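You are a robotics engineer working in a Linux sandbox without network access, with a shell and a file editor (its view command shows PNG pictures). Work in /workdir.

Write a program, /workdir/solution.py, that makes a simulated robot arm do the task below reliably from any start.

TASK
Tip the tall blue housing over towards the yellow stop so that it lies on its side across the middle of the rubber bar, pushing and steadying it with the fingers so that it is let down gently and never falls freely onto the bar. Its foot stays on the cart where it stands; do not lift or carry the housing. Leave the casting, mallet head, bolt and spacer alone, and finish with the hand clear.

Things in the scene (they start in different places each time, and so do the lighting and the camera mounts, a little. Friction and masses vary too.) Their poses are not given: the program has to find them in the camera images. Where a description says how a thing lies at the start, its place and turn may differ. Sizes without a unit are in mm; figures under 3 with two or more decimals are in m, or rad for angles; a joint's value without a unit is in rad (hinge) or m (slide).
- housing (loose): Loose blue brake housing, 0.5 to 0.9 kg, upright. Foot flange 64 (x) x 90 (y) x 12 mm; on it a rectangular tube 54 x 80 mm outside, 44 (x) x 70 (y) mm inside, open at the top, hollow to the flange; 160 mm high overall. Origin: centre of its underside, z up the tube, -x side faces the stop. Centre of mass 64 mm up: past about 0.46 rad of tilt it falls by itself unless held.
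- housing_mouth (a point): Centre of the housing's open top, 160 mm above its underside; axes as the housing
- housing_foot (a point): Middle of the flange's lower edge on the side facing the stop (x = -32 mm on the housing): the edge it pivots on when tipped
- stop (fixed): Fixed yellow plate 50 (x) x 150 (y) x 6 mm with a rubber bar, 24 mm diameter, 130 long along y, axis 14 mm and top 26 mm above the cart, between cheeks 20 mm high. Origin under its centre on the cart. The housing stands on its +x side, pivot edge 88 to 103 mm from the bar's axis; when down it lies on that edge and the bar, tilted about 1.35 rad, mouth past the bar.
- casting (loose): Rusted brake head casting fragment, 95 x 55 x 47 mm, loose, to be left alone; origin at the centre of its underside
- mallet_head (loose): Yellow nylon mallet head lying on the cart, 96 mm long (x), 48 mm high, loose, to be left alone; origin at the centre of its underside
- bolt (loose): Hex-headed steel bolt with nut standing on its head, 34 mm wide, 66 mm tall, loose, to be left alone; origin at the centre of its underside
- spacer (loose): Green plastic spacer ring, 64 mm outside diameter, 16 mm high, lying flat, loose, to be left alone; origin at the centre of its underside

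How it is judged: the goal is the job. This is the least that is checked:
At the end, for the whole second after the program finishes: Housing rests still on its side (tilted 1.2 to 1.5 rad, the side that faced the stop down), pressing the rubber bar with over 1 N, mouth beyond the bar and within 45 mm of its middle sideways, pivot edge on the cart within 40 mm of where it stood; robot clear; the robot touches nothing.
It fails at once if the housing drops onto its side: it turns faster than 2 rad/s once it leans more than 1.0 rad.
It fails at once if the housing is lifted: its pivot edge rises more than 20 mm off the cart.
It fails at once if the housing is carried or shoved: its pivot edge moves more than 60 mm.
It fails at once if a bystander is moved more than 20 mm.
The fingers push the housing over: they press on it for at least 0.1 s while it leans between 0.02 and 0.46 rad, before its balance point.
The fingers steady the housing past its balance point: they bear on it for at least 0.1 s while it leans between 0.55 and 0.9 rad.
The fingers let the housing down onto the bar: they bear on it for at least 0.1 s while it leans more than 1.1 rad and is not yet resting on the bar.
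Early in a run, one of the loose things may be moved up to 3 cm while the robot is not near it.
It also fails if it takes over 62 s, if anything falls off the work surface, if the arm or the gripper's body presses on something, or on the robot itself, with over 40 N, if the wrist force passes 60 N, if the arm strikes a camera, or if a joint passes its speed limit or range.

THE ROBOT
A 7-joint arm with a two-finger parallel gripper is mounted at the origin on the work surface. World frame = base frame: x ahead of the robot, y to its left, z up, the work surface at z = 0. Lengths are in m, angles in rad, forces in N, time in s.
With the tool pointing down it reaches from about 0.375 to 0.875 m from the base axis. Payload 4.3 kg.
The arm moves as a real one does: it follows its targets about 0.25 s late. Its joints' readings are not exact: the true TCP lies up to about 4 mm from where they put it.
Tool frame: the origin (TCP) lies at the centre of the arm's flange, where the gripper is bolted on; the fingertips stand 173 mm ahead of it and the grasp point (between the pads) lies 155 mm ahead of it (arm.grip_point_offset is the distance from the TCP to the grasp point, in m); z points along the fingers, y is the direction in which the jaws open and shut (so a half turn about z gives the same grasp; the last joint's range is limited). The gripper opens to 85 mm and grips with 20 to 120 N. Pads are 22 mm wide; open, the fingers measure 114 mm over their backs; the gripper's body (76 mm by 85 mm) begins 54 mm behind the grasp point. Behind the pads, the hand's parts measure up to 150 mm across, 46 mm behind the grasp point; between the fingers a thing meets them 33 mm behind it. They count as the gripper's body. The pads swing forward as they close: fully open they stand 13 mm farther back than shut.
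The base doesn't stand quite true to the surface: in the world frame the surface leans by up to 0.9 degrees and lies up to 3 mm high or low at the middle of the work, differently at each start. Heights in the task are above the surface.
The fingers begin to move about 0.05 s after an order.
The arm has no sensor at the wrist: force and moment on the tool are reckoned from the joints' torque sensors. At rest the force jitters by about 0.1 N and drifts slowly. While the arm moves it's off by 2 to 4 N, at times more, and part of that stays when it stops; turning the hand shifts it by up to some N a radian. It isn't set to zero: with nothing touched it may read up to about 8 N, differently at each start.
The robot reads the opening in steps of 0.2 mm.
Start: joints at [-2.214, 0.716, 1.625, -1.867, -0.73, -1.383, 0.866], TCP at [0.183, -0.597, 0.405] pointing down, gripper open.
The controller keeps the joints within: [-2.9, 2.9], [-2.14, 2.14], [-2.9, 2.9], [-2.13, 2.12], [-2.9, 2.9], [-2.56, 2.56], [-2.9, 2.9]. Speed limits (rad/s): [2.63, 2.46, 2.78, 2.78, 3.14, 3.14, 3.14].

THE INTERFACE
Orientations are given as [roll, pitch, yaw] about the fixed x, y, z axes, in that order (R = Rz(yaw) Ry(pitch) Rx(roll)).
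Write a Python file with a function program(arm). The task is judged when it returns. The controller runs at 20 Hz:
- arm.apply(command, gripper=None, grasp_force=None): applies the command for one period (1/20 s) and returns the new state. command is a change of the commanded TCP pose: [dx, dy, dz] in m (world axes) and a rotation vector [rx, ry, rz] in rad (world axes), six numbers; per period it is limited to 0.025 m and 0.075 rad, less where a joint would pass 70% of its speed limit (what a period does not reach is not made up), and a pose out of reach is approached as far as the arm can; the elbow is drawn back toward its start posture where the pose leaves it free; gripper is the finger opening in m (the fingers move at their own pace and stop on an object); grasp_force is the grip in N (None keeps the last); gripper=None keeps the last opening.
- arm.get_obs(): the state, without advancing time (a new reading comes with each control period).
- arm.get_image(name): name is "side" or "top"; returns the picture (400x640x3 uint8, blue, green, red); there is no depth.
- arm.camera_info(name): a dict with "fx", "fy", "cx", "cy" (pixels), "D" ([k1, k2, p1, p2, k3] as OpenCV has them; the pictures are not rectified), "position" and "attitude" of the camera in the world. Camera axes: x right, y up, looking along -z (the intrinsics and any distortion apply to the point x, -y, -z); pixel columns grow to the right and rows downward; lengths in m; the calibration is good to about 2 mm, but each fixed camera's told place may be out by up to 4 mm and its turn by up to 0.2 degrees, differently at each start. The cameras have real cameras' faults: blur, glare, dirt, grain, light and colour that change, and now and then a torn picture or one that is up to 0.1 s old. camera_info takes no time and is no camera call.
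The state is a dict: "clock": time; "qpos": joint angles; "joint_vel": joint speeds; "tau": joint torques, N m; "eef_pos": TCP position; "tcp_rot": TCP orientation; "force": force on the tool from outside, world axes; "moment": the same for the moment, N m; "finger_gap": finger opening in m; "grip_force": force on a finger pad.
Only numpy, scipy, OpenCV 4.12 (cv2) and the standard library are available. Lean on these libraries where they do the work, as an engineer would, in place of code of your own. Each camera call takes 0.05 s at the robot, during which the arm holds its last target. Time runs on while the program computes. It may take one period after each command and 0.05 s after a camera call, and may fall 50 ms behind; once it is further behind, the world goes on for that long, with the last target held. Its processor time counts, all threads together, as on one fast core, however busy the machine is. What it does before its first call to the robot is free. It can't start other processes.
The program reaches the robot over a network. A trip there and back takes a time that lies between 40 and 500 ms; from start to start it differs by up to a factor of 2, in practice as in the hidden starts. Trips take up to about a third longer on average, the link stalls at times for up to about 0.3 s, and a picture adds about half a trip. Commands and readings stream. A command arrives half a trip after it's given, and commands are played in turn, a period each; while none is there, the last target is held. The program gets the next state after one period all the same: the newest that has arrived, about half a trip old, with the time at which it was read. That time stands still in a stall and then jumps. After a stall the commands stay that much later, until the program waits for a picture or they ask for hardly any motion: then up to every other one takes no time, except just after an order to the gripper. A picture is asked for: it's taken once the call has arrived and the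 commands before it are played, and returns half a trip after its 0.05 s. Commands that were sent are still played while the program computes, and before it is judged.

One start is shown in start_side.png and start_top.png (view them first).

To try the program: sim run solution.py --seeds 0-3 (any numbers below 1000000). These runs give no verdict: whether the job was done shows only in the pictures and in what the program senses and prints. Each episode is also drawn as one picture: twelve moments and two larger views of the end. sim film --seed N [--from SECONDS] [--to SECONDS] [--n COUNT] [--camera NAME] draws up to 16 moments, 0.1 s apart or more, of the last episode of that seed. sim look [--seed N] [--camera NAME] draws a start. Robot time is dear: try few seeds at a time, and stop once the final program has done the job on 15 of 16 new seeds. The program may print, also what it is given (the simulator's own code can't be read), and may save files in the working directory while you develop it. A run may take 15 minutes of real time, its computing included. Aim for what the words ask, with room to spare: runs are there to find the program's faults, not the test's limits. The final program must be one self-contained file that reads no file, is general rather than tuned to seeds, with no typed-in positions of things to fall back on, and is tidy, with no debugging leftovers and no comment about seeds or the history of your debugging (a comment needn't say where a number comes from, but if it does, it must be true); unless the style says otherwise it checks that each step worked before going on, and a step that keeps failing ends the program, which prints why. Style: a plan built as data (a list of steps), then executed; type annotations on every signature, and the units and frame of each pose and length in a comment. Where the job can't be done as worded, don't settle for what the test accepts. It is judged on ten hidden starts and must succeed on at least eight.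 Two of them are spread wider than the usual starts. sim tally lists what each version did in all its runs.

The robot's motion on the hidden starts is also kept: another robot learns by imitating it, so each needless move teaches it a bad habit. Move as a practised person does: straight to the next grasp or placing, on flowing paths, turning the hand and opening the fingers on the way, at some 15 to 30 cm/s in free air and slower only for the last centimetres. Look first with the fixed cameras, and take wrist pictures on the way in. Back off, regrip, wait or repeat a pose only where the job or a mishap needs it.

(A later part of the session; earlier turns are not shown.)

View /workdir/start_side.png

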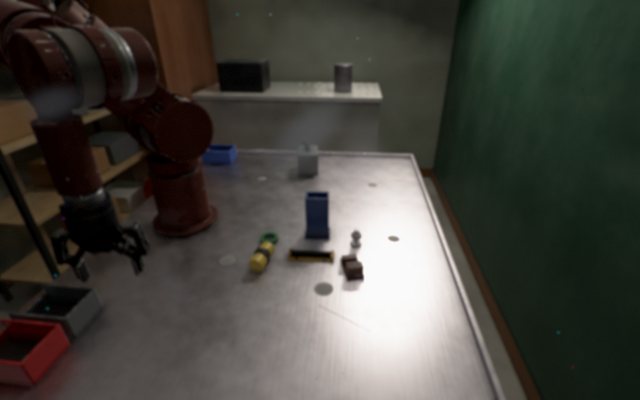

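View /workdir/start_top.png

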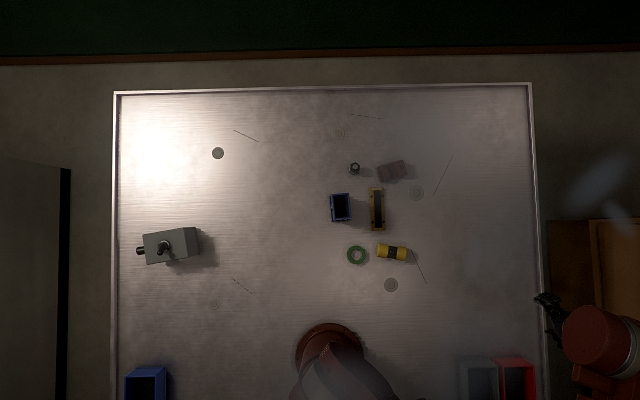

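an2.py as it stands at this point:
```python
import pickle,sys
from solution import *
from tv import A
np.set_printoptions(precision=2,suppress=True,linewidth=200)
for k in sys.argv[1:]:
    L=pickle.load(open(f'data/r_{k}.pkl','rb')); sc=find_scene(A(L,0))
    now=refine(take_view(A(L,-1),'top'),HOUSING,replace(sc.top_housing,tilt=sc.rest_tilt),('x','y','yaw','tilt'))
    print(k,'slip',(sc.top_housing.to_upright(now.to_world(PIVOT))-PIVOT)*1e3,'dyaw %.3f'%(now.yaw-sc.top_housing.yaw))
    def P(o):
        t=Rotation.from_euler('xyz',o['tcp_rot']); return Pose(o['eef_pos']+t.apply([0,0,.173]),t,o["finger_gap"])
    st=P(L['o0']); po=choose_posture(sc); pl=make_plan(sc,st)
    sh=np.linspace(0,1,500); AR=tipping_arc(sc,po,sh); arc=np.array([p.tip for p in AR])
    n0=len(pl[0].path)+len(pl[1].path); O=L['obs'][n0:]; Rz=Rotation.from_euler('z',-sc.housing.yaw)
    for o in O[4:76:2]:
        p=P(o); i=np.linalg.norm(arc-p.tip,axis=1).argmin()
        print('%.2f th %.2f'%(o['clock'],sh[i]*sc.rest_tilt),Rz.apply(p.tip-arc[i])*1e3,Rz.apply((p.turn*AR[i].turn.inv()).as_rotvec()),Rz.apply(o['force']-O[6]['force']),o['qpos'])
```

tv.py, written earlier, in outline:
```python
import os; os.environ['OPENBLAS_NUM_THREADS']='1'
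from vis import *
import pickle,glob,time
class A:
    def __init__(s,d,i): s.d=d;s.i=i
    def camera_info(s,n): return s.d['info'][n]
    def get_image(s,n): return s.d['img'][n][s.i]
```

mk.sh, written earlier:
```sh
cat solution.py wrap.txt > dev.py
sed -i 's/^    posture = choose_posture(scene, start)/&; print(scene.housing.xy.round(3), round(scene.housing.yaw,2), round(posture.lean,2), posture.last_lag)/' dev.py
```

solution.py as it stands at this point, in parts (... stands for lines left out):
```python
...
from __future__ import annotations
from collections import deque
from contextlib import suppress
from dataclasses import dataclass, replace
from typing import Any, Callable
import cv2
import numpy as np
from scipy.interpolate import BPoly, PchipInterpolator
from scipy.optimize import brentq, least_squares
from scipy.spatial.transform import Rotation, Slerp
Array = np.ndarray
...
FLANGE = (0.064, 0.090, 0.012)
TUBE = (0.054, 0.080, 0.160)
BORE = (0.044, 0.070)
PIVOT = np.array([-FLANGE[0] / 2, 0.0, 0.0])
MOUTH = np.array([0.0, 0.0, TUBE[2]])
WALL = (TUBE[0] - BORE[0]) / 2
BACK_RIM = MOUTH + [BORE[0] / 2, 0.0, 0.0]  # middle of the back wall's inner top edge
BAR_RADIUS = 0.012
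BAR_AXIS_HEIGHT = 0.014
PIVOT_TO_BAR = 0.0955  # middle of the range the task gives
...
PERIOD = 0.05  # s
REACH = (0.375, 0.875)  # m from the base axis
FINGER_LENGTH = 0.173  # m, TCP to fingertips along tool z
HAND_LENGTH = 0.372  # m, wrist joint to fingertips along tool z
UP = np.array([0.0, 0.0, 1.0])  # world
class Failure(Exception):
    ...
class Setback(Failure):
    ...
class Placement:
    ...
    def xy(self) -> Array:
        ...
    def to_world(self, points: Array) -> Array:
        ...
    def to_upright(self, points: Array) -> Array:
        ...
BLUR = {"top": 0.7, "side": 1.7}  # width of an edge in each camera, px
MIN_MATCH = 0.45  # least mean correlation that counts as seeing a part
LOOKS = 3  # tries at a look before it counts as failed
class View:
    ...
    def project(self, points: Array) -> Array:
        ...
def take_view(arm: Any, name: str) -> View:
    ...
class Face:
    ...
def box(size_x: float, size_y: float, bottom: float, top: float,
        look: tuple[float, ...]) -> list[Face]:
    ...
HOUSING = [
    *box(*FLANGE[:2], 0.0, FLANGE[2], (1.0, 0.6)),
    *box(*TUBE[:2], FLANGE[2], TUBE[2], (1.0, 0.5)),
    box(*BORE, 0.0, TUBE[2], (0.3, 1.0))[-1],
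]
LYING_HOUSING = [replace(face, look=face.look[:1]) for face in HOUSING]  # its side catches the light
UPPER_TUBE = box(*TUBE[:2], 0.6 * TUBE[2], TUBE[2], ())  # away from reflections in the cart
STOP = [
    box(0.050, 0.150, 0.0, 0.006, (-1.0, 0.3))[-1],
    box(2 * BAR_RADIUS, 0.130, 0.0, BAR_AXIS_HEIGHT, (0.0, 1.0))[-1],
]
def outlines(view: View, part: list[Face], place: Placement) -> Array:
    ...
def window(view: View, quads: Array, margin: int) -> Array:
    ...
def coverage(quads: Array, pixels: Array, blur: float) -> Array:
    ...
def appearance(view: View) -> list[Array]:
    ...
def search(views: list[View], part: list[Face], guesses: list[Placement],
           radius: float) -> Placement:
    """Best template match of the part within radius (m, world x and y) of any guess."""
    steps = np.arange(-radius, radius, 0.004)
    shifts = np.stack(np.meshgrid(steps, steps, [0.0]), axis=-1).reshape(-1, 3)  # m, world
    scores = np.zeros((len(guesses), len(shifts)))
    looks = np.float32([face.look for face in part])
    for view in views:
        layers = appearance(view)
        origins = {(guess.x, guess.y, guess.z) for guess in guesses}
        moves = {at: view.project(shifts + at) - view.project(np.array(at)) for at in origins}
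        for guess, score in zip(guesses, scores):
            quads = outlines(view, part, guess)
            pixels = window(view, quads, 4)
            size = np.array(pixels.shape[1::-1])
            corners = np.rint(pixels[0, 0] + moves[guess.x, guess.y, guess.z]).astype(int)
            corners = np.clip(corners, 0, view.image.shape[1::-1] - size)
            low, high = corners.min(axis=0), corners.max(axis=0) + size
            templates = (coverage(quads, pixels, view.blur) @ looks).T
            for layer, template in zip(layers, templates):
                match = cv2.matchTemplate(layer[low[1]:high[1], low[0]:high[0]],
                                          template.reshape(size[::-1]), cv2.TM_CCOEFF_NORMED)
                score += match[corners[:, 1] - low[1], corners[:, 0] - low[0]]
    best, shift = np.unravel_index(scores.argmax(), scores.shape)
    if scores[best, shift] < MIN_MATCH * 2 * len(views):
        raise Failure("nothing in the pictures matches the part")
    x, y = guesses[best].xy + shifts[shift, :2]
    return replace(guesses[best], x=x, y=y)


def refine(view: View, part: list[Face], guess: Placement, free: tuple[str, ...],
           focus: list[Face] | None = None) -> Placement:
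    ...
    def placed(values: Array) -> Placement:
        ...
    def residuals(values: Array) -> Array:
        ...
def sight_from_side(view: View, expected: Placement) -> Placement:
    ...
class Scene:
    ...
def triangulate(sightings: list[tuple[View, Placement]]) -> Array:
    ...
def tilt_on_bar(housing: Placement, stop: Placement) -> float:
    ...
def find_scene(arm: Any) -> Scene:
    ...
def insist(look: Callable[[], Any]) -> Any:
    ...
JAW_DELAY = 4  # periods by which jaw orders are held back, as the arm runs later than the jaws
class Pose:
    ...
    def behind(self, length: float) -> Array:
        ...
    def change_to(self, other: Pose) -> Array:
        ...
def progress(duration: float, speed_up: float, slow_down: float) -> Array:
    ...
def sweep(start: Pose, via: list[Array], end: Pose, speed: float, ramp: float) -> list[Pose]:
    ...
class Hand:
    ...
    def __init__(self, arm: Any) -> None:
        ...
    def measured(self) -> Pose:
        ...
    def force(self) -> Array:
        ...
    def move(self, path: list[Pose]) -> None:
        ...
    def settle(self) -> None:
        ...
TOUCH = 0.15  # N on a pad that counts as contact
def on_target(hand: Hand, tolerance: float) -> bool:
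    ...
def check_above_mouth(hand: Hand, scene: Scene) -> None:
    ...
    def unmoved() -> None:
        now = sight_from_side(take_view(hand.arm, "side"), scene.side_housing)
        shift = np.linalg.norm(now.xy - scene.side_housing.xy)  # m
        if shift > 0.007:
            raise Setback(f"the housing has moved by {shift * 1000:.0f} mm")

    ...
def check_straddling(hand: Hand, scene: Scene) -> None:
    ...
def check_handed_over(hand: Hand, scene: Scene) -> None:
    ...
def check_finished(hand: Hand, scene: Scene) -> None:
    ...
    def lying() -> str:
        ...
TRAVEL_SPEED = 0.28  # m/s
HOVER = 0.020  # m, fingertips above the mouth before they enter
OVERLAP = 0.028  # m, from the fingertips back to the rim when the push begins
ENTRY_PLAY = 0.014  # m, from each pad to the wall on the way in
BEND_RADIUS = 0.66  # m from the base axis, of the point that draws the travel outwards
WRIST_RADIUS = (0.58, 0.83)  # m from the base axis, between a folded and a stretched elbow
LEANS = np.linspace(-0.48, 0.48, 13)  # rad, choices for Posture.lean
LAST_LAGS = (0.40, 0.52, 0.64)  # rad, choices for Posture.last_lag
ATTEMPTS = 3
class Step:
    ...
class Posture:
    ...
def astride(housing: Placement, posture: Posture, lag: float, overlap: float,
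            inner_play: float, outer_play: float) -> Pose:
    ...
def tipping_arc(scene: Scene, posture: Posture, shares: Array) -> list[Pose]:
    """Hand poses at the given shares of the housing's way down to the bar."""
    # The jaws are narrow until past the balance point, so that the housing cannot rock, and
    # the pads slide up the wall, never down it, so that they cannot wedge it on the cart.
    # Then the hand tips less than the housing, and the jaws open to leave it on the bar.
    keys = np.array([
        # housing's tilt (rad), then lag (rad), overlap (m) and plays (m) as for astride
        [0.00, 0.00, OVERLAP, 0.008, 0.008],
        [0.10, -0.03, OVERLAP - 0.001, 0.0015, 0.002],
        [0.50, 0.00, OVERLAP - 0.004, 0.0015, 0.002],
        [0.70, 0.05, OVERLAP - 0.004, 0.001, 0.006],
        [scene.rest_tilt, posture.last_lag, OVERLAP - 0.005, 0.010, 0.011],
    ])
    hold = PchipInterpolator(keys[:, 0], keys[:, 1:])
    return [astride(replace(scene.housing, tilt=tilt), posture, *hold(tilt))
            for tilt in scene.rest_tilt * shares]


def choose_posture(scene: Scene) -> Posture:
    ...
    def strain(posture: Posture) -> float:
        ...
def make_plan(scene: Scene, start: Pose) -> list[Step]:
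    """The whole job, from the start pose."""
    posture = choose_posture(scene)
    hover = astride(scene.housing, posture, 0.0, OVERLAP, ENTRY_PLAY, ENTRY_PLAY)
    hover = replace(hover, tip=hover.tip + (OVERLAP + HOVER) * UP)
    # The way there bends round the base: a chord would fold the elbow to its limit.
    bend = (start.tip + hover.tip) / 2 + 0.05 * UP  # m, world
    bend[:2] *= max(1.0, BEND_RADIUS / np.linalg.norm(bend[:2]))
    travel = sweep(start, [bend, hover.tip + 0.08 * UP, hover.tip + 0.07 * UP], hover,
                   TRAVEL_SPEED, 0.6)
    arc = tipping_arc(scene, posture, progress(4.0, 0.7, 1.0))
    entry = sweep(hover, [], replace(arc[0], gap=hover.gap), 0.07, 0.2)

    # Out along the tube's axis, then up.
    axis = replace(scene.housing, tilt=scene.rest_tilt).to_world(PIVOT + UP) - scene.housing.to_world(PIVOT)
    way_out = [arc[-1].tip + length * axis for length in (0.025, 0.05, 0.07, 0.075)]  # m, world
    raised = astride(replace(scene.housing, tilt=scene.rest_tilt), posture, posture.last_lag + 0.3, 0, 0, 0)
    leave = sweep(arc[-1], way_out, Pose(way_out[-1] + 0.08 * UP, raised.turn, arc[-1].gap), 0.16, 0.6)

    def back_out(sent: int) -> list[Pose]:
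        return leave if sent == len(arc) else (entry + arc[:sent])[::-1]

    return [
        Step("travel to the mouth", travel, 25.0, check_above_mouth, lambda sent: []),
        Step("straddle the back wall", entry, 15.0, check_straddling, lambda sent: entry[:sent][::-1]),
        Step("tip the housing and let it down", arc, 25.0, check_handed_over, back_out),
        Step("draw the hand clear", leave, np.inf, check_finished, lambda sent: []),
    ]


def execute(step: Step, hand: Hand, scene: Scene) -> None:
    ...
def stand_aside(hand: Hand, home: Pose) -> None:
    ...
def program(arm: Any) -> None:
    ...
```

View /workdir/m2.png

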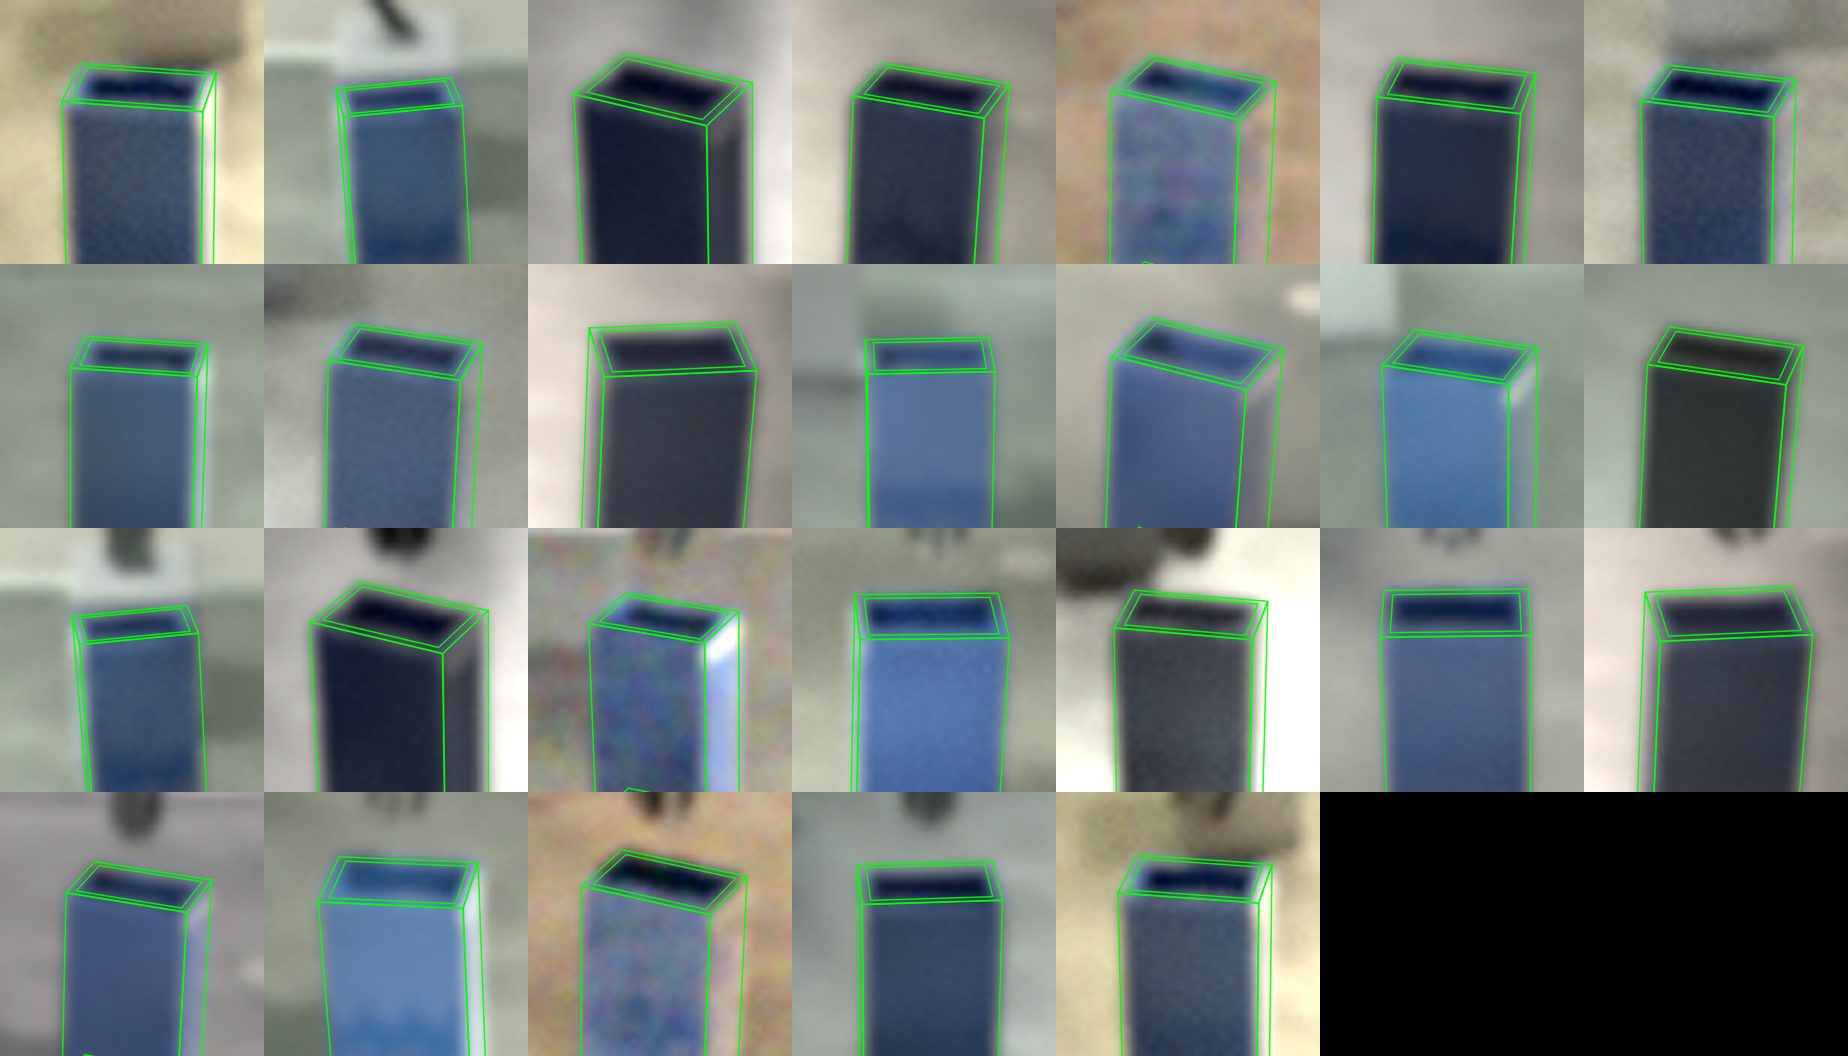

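```bash
cd /workdir; sed -i 's/if shift > 0.007/if shift > 0.009/' solution.py; cat > go.sh <<'E'
sh mk.sh; sim run dev.py --seeds $1 | grep -v -e drawn -e printed | sed 's/(forces.*limit)//' | tee out.txt; python3 an.py $(awk '/ log /{print $2}' out.txt);  python3 an2.py $(awk '/ log /{print $2}' out.txt) | grep slip
E
bash go.sh 1,3,20,24
```

View /workdir/m.png

```text
seed 1: ran (13.0 s, 0.18 s of it while the program computed)
  peaks : {'wrist_N': 3.02, 'joint_speed': 0.28}
    [0.44 0.27] 1.83 0.24 0.4
    Stopped: could not draw the hand clear: nothing in the pictures matches the part.
    log 12774
seed 3: ran (12.24 s, 0.18 s of it while the program computed)
  peaks : {'wrist_N': 3.18, 'joint_speed': 0.25}
    [0.443 0.044] 1.56 0.4 0.4
    Stopped: could not draw the hand clear: nothing in the pictures matches the part.
    log 93474
seed 20: ran (12.2 s, 0.19 s of it while the program computed)
  peaks : {'wrist_N': 2.77, 'joint_speed': 0.23}
    [ 0.642 -0.039] 1.66 -0.08 0.4
    Done: tilt 1.33 rad, foot moved 3 mm, mouth 54 mm past the bar and 23 mm aside.
    log 53143
seed 24: ran (12.32 s, 0.17 s of it while the program computed)
  peaks : {'wrist_N': 3.33, 'joint_speed': 0.25}
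    [0.524 0.047] 1.5 0.16 0.4
    Stopped: could not draw the hand clear: nothing in the pictures matches the part.
    log 54656
4 run
12774 lean 0.24 track [0.9 2.4 1.9] q4 -2.125 q7 1.170 n 0 2 shift [0.  0.3]
93474 lean 0.40 track [1.6 3.5 2.3] q4 -2.095 q7 1.078 n 0 2 shift [-0.1  0.9]
53143 lean -0.08 track [1.5 2.2 1.7] q4 -2.037 q7 0.923 n 0 2 shift [0.4 4.5]
54656 lean 0.16 track [1.1 3.9 2.6] q4 -2.109 q7 1.164 n 0 2 shift [ 0.3 -5.3]
12774 slip [0.88 0.57 0.  ] dyaw 0.021
93474 slip [-1.31  0.02  0.  ] dyaw 0.016
53143 slip [-2.49 -2.21  0.  ] dyaw -0.017
54656 slip [-3.45 -0.55  0.  ] dyaw 0.015
```

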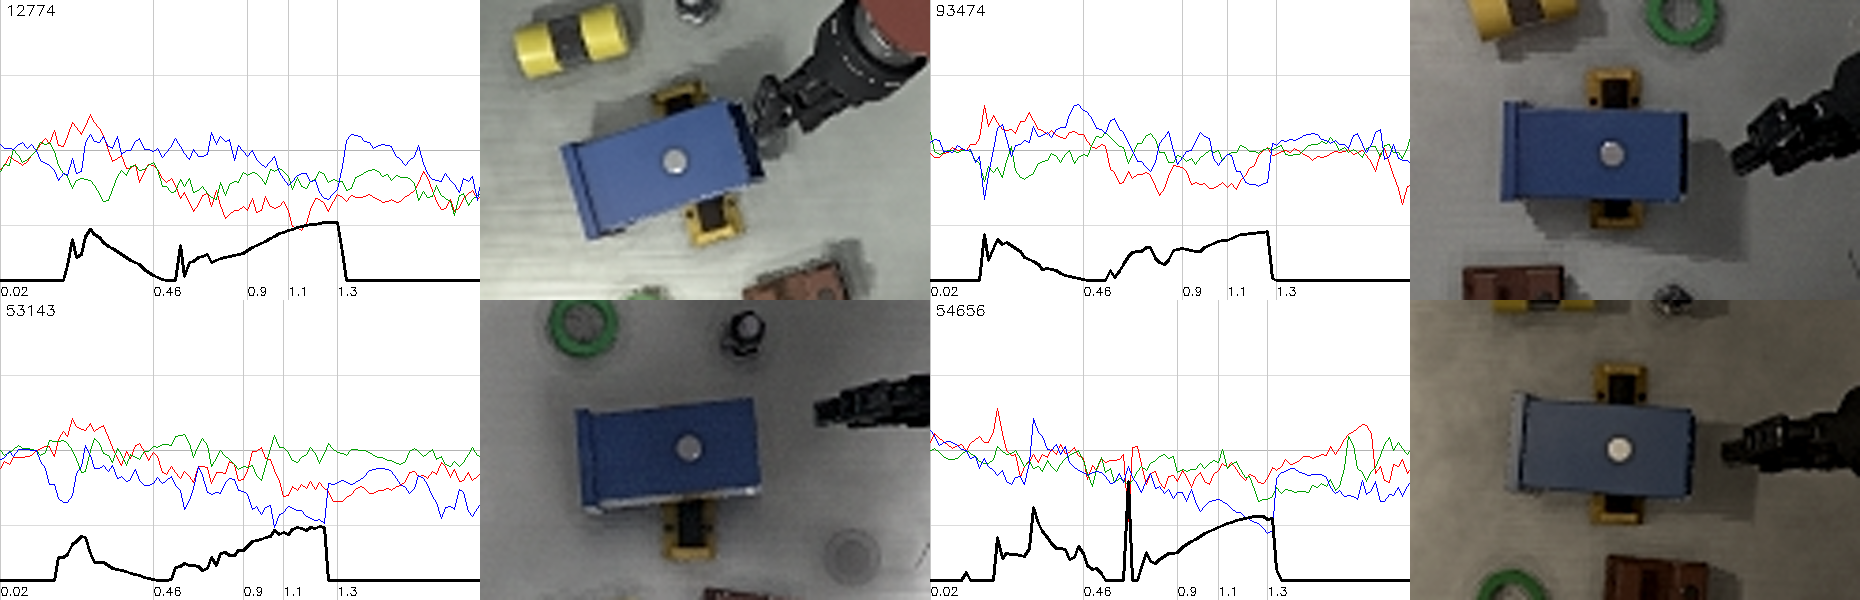

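```bash
cd /workdir; python3 - <<'E'
s=open('solution.py').read()
s=s.replace("MIN_MATCH * 2 * len(views)","MIN_MATCH * looks.shape[1] * len(views)")
s=s.replace('''        [0.50, 0.00, OVERLAP - 0.004, 0.0015, 0.002],
        [0.70, 0.05, OVERLAP - 0.004, 0.001, 0.006],''','''        [0.56, 0.00, OVERLAP - 0.004, 0.0015, 0.002],
        [0.76, 0.05, OVERLAP - 0.0045, 0.001, 0.005],''')
a=s.index("    axis = replace(");b=s.index("    def back_out")
s=s[:a]+'''    lying = replace(scene.housing, tilt=scene.rest_tilt)
    axis = lying.to_world(PIVOT + UP) - lying.to_world(PIVOT)  # unit vector, world
    way_out = [arc[-1].tip + length * axis for length in (0.03, 0.06, 0.08, 0.09)]  # m, world
    raised = astride(lying, posture, posture.last_lag + 0.3, 0.0, 0.0, 0.0).turn
    leave = sweep(arc[-1], way_out, Pose(way_out[-1] + 0.08 * UP, raised, arc[-1].gap), 0.18, 0.6)

'''+s[b:]
s=s.replace("# Out along the tube's axis, then up.","# Out along the tube's axis, then up, with the hand coming more upright.")
open('solution.py','w').write(s)
E
cat > ck.py <<'E'
import pickle,glob
import solution as S
from solution import *
from tv import A
for f in sorted(glob.glob('data/r_*.pkl')):
    L=pickle.load(open(f,'rb')); sc=find_scene(A(L,0))
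    for j in(-1,0):
        class H:
            arm=A(L,j); pad_loads=[0]; measured=lambda:Pose(np.ones(3),None,0)
        print(f[-9:],j,end=' ')
        try: check_finished(H,sc)
        except Failure as e: print('FAIL',e)
E
python3 ck.py; python3 emu.py | awk '$9>0.6||$10>0.6||$12>1' | cut -c1-90; bash go.sh 9,21,30-35; sed -n '1,60p;225,400p' solution.py
```

View /workdir/m.png

```text
12774.pkl -1 Done: tilt 1.35 rad, foot moved 2 mm, mouth 55 mm past the bar and 4 mm aside.
12774.pkl 0 FAIL nothing in the pictures matches the part
17335.pkl -1 Done: tilt 1.35 rad, foot moved 1 mm, mouth 54 mm past the bar and 17 mm aside.
17335.pkl 0 FAIL nothing in the pictures matches the part
31679.pkl -1 Done: tilt 1.34 rad, foot moved 7 mm, mouth 55 mm past the bar and 17 mm aside.
31679.pkl 0 FAIL nothing in the pictures matches the part
53143.pkl -1 Done: tilt 1.33 rad, foot moved 3 mm, mouth 54 mm past the bar and 23 mm aside.
53143.pkl 0 FAIL nothing in the pictures matches the part
54656.pkl -1 Done: tilt 1.35 rad, foot moved 12 mm, mouth 66 mm past the bar and 14 mm aside.
54656.pkl 0 FAIL nothing in the pictures matches the part
59220.pkl -1 Done: tilt 1.34 rad, foot moved 14 mm, mouth 63 mm past the bar and 8 mm aside.
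59220.pkl 0 FAIL nothing in the pictures matches the part
63868.pkl -1 Done: tilt 1.37 rad, foot moved 1 mm, mouth 52 mm past the bar and 2 mm aside.
63868.pkl 0 FAIL nothing in the pictures matches the part
_6498.pkl -1 Done: tilt 1.38 rad, foot moved 3 mm, mouth 55 mm past the bar and 16 mm aside.
_6498.pkl 0 FAIL nothing in the pictures matches the part
72601.pkl -1 Done: tilt 1.37 rad, foot moved 0 mm, mouth 61 mm past the bar and 21 mm aside.
72601.pkl 0 FAIL nothing in the pictures matches the part
73710.pkl -1 Done: tilt 1.35 rad, foot moved 5 mm, mouth 55 mm past the bar and 6 mm aside.
73710.pkl 0 FAIL nothing in the pictures matches the part
78331.pkl -1 Done: tilt 1.36 rad, foot moved 10 mm, mouth 64 mm past the bar and 3 mm aside.
78331.pkl 0 FAIL nothing in the pictures matches the part
93474.pkl -1 Done: tilt 1.31 rad, foot moved 1 mm, mouth 59 mm past the bar and 6 mm aside.
93474.pkl 0 FAIL nothing in the pictures matches the part
0.4 -0.1 1.95 lean 0.48 lag 0.40 v 0.79 0.35 err 0.1 q7 -0.32 0.87 q4 -2.13 -1.03 q6 -1.26
0.4 0.3 1.15 lean 0.48 lag 0.40 v 0.24 0.73 err 0.1 q7 -0.92 1.71 q4 -2.13 -1.87 q6 -0.77 
0.47 0.3 1.15 lean 0.48 lag 0.40 v 0.22 0.66 err 0.1 q7 -0.41 1.65 q4 -2.13 -1.73 q6 -0.72
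0.47 0.3 1.95 lean 0.08 lag 0.40 v 0.61 0.18 err 0.1 q7 0.34 1.26 q4 -2.13 -1.78 q6 -1.04 
0.74 0.1 1.95 lean -0.48 lag 0.40 v 0.79 0.21 err 0.1 q7 -0.08 1.03 q4 -2.13 -1.07 q6 -0.6
0.74 0.3 1.95 lean -0.32 lag 0.40 v 0.77 0.15 err 0.1 q7 0.14 1.10 q4 -2.13 -1.19 q6 -0.80
seed 9: ran (11.96 s, 0.19 s of it while the program computed)
  peaks : {'wrist_N': 3.37, 'joint_speed': 0.23}
    [ 0.652 -0.065] 1.8 -0.16 0.64
    Done: tilt 1.38 rad, foot moved 7 mm, mouth 46 mm past the bar and 0 mm aside.
    log 63868
seed 21: ran (12.6 s, 0.2 s of it while the program computed)
  peaks : {'wrist_N': 2.89, 'joint_speed': 0.23}
    [0.524 0.167] 1.24 0.4 0.4
    Done: tilt 1.37 rad, foot moved 2 mm, mouth 49 mm past the bar and 21 mm aside.
    log 31679
seed 30: ran (11.96 s, 0.18 s of it while the program computed)
  peaks : {'wrist_N': 4.1, 'joint_speed': 0.25}
    [0.448 0.018] 1.56 0.4 0.4
    Done: tilt 1.37 rad, foot moved 2 mm, mouth 49 mm past the bar and 20 mm aside.
    log 56543
seed 31: ran (12.25 s, 0.17 s of it while the program computed)
  peaks : {'wrist_N': 3.04, 'joint_speed': 0.24}
    [0.642 0.038] 1.49 0.0 0.4
    Done: tilt 1.37 rad, foot moved 3 mm, mouth 55 mm past the bar and 0 mm aside.
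    log 60972
seed 32: stopped at 6.67 s: the force at the wrist passed 60 N (6.67 s, 0.17 s of it while the program computed)
  peaks : {'wrist_N': 61.02, 'joint_speed': 0.25}
    [0.442 0.054] 1.48 0.4 0.4
    log 12367
seed 33: ran (12.39 s, 0.17 s of it while the program computed)
  peaks : {'wrist_N': 2.26, 'joint_speed': 0.24}
    [0.511 0.158] 1.4 0.32 0.4
    Done: tilt 1.34 rad, foot moved 2 mm, mouth 53 mm past the bar and 7 mm aside.
    log 95790
seed 34: ran (11.86 s, 0.15 s of it while the program computed)
  peaks : {'wrist_N': 2.18, 'joint_speed': 0.25}
    [0.514 0.023] 1.71 0.24 0.4
    Done: tilt 1.40 rad, foot moved 4 mm, mouth 53 mm past the bar and 7 mm aside.
    log 13873
seed 35: ran (11.66 s, 0.2 s of it while the program computed)
  peaks : {'wrist_N': 3.9, 'joint_speed': 0.26}
    [ 0.447 -0.045] 1.9 0.48 0.4
    Done: tilt 1.37 rad, foot moved 4 mm, mouth 58 mm past the bar and 25 mm aside.
    log 40518
8 run
63868 lean -0.16 track [1.9 3.8 2.7] q4 -2.079 q7 0.866 n 0 2 shift [ 0.  -0.3]
31679 lean 0.40 track [0.8 3.4 1.7] q4 -2.122 q7 1.418 n 0 2 shift [-0.3  1.9]
56543 lean 0.40 track [1.5 3.7 2.3] q4 -2.084 q7 1.040 n 0 2 shift [0.1 0.3]
60972 lean 0.00 track [1.1 4.1 2.5] q4 -2.028 q7 1.116 n 0 2 shift [-0.9 -5.1]
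12367 lean 0.40 track [0.2 2.1 0.7] q4 -2.111 q7 1.146 n -77 2 shift [-0.5  4. ]
95790 lean 0.32 track [0.5 1.9 0.5] q4 -2.091 q7 1.322 n 0 2 shift [-0.   0.6]
13873 lean 0.24 track [1.3 2.8 1.5] q4 -2.055 q7 0.936 n 0 2 shift [-0.   0.2]
40518 lean 0.48 track [0.7 2.3 1.4] q4 -2.072 q7 0.866 n 0 2 shift [ 2.4 -7.3]
63868 slip [7.23 1.39 0.  ] dyaw -0.003
31679 slip [1.97 0.98 0.  ] dyaw 0.016
56543 slip [1.42 0.76 0.  ] dyaw 0.012
60972 slip [-1.35 -0.46  0.  ] dyaw 0.012
12367 slip [ 2.33 -3.46  0.  ] dyaw -0.020
95790 slip [-2.71 -0.75  0.  ] dyaw 0.018
13873 slip [4.07 0.   0.  ] dyaw 0.024
40518 slip [ 3.85 -1.27  0.  ] dyaw 0.002
"""Tip the blue housing onto the rubber bar.

The fingers straddle the housing's back wall at the mouth, loosely, without clamping it.
The outer finger pushes the housing to its balance point; beyond that the wall rests on
the inner finger, which lets it down round its pivot edge. If the foot starts to skid, the
wall cocks between the fingers, and the turning hand tips the housing all the same.
"""
from __future__ import annotations

from collections import deque
from contextlib import suppress
from dataclasses import dataclass, replace
from typing import Any, Callable

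import cv2
import numpy as np
from scipy.interpolate import BPoly, PchipInterpolator
from scipy.optimize import brentq, least_squares
from scipy.spatial.transform import Rotation, Slerp

Array = np.ndarray

# The parts, in m, each in its own frame (origin at the centre of its underside).
FLANGE = (0.064, 0.090, 0.012)
TUBE = (0.054, 0.080, 0.160)
BORE = (0.044, 0.070)
PIVOT = np.array([-FLANGE[0] / 2, 0.0, 0.0])
MOUTH = np.array([0.0, 0.0, TUBE[2]])
WALL = (TUBE[0] - BORE[0]) / 2
BACK_RIM = MOUTH + [BORE[0] / 2, 0.0, 0.0]  # middle of the back wall's inner top edge
BAR_RADIUS = 0.012
BAR_AXIS_HEIGHT = 0.014
PIVOT_TO_BAR = 0.0955  # middle of the range the task gives

# The robot.
PERIOD = 0.05  # s
REACH = (0.375, 0.875)  # m from the base axis
FINGER_LENGTH = 0.173  # m, TCP to fingertips along tool z
HAND_LENGTH = 0.372  # m, wrist joint to fingertips along tool z
UP = np.array([0.0, 0.0, 1.0])  # world


class Failure(Exception):
    """A step did not work; the message says why."""


class Setback(Failure):
    """A failure after which it is worth looking again and starting over."""


@dataclass(frozen=True)
class Placement:
    """Pose of a part: its origin when upright (m, world), its turn about the
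    vertical (rad) and its tilt about the housing's pivot edge (rad)."""

    x: float
    y: float
    yaw: float
    tilt: float = 0.0
    z: float = 0.0
        return replace(guess, **{name: getattr(guess, name) + unit[name] * (value - 1)
                                 for name, value in zip(free, values)})

    def residuals(values: Array) -> Array:
        shares = coverage(outlines(view, part, placed(values)), pixels, view.blur)
        cart = 1 - shares.sum(axis=1, keepdims=True)
        basis = np.hstack([shares, cart, slope, slope * cart, slope * shares[:, -1:]])
        normal = basis.T @ basis + 0.05 * np.eye(basis.shape[1])
        error = colours - basis @ np.linalg.solve(normal, basis.T @ colours)
        # Shadows change brightness rather than hue, so brightness counts less.
        return (error - 0.6 * error.mean(axis=1, keepdims=True)).ravel()

    return placed(least_squares(residuals, np.ones(len(free)), diff_step=0.01,
                                ftol=1e-3, xtol=2e-3, max_nfev=15).x)


def sight_from_side(view: View, expected: Placement) -> Placement:
    """The upright housing as the side camera places it, near where it is expected."""
    return refine(view, HOUSING, search([view], HOUSING, [expected], 0.06), ("x", "y"), UPPER_TUBE)


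@dataclass(frozen=True)
class Scene:
    housing: Placement  # from both cameras together
    top_housing: Placement  # as the top camera alone places it
    side_housing: Placement  # as the side camera alone places it
    stop: Placement  # as the top camera alone places it
    rest_tilt: float  # rad, at which the housing meets the bar


def triangulate(sightings: list[tuple[View, Placement]]) -> Array:
    """The housing's origin (m, world) nearest to all lines of sight and to the cart."""
    anchor = 0.75 * MOUTH  # m, housing frame
    cart_weight = 1.6  # the cart's height is known better than a line of sight
    rows, values = [[0, 0, cart_weight]], [cart_weight * anchor[2]]
    for view, place in sightings:
        ray = place.to_world(anchor) - view.position
        across = np.eye(3) - np.outer(ray, ray) / (ray @ ray)
        rows.extend(across)
        values.extend(across @ view.position)
    return np.linalg.lstsq(np.array(rows), np.array(values), rcond=None)[0] - anchor


def tilt_on_bar(housing: Placement, stop: Placement) -> float:
    """Tilt (rad) at which the tube's front wall touches the bar."""
    reach = stop.to_upright(housing.to_world(PIVOT))[0] / np.cos(housing.yaw - stop.yaw)  # m
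    if not 0.05 < reach < 0.145:
        raise Failure(f"the housing's pivot edge is {reach * 1000:.0f} mm from the bar")
    offset = BAR_RADIUS - (FLANGE[0] - TUBE[0]) / 2  # m, pivot to bar axis, normal to the wall
    return float(np.arccos(offset / np.hypot(reach, BAR_AXIS_HEIGHT))
                 - np.arctan2(BAR_AXIS_HEIGHT, reach))


def find_scene(arm: Any) -> Scene:
    """Find the stop anywhere in reach, then the upright housing on either side of it."""
    top, side = take_view(arm, "top"), take_view(arm, "side")
    turns = [Placement(np.mean(REACH), 0.0, yaw) for yaw in np.arange(0, np.pi, np.pi / 20)]
    stop = refine(top, STOP, search([top], STOP, turns, 0.4), ("x", "y", "yaw"))
    stops = [stop, replace(stop, yaw=stop.yaw - np.pi)]
    beside = np.array([PIVOT_TO_BAR, 0, 0]) - PIVOT  # m, stop frame
    rough = search([top, side], HOUSING,
                   [Placement(*each.to_world(beside)[:2], each.yaw) for each in stops], 0.07)
    stop = replace(stop, yaw=rough.yaw)
    from_top = refine(top, HOUSING, rough, ("x", "y", "yaw"))
    from_side = sight_from_side(side, from_top)
    again = refine(take_view(arm, "top"), HOUSING, rough, ("x", "y", "yaw"))
    if np.linalg.norm(from_top.xy - again.xy) > 0.002:
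        raise Failure("two pictures from above disagree about where the housing is")
    if np.linalg.norm(from_top.xy - from_side.xy) > 0.04:
        raise Failure("the cameras disagree about where the housing is")
    x, y, z = triangulate([(top, from_top), (side, from_side)])
    return Scene(replace(from_top, x=x, y=y, z=z), from_top, from_side, stop,
                 tilt_on_bar(from_top, stop))


def insist(look: Callable[[], Any]) -> Any:
    """Repeat a look that fails, since a single picture may be spoilt."""
    for _ in range(LOOKS - 1):
        with suppress(Failure):
            return look()
    return look()


# ---------------------------------------------------------------- moving

JAW_DELAY = 4  # periods by which jaw orders are held back, as the arm runs later than the jaws


@dataclass(frozen=True)
class Pose:
    tip: Array  # midway between the fingertips, m, world
    turn: Rotation  # tool axes -> world
    gap: float  # m between the pads

    def behind(self, length: float) -> Array:
        """The point (m, world) on the hand's axis, length (m) behind the fingertips."""
        return self.tip - self.turn.apply([0, 0, length])

    def change_to(self, other: Pose) -> Array:
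        """Shift of the TCP (m, world) and rotation vector (rad, world) to the other pose."""
        return np.append(other.behind(FINGER_LENGTH) - self.behind(FINGER_LENGTH),
                         (other.turn * self.turn.inv()).as_rotvec())


def progress(duration: float, speed_up: float, slow_down: float) -> Array:
    """Share of a path done after each period, with smooth ramps (all times in s)."""
    times = np.arange(PERIOD / 2, duration, PERIOD)
    ramp = np.clip(np.minimum(times / speed_up, (duration - times) / slow_down), 0, 1)
    done = np.cumsum(1 - np.cos(np.pi * ramp))
    return done / done[-1]


def sweep(start: Pose, via: list[Array], end: Pose, speed: float, ramp: float) -> list[Pose]:
    """Bezier path of the fingertips (via: m, world) at speed (m/s), with ramps (s)."""
    knots = np.linspace(0, 1, 200)
    curve = BPoly(np.array([start.tip, *via, end.tip])[:, None], [0, 1])
    length = np.append(0, np.cumsum(np.linalg.norm(np.diff(curve(knots), axis=0), axis=1)))  # m
    done = progress(length[-1] / speed + ramp, ramp, ramp)
    tips = curve(np.interp(done * length[-1], length, knots))
    turns = Slerp([0, 1], Rotation.concatenate([start.turn, end.turn]))(done)
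    gaps = np.interp(done, [0, 1], [start.gap, end.gap])
    return [Pose(*fields) for fields in zip(tips, turns, gaps)]


class Hand:
    """Streams poses to the arm and remembers the last one commanded."""

    def __init__(self, arm: Any) -> None:
        self.arm = arm
        self.target = self.measured()
        self.gaps = deque([self.target.gap], maxlen=JAW_DELAY + 1)  # m
        self.pad_loads = deque([0.0], maxlen=round(2.0 / PERIOD))  # N, over the last 2 s

    def measured(self) -> Pose:
        state = self.arm.get_obs()
        turn = Rotation.from_euler("xyz", state["tcp_rot"])
        return Pose(state["eef_pos"] + turn.apply([0, 0, FINGER_LENGTH]), turn, state["finger_gap"])

    def force(self) -> Array:
        """Force on the tool (N, world), with an unknown offset."""
        return np.array(self.arm.get_obs()["force"])

    def move(self, path: list[Pose]) -> None:
        for pose in path:
            self.gaps.append(pose.gap)
            state = self.arm.apply(self.target.change_to(pose), gripper=self.gaps[0], grasp_force=20.0)
            self.pad_loads.append(state["grip_force"])
            self.target = pose

    def settle(self) -> None:
        """Let the arm stop, and reckon further moves from where it really is."""
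        self.move([self.target] * 10)
        for _ in range(20):
            if np.abs(self.arm.get_obs()["joint_vel"]).max() < 0.005:
                break
            self.move([self.target])
        self.target = self.measured()


# ---------------------------------------------------------------- checking

TOUCH = 0.15  # N on a pad that counts as contact


def on_target(hand: Hand, tolerance: float) -> bool:
    """Whether the fingertips are within tolerance (m) of the vertical through their
    target. The arm runs late, so they may still be on their way down it."""
    now, goal = hand.measured(), hand.target
    return bool(np.linalg.norm((now.tip - goal.tip)[:2]) < tolerance
                and np.linalg.norm(now.change_to(goal)[3:]) < 0.08)


def check_above_mouth(hand: Hand, scene: Scene) -> None:
    """The housing has not been moved, and the hand has arrived over it."""
    def unmoved() -> None:
        now = sight_from_side(take_view(hand.arm, "side"), scene.side_housing)
```

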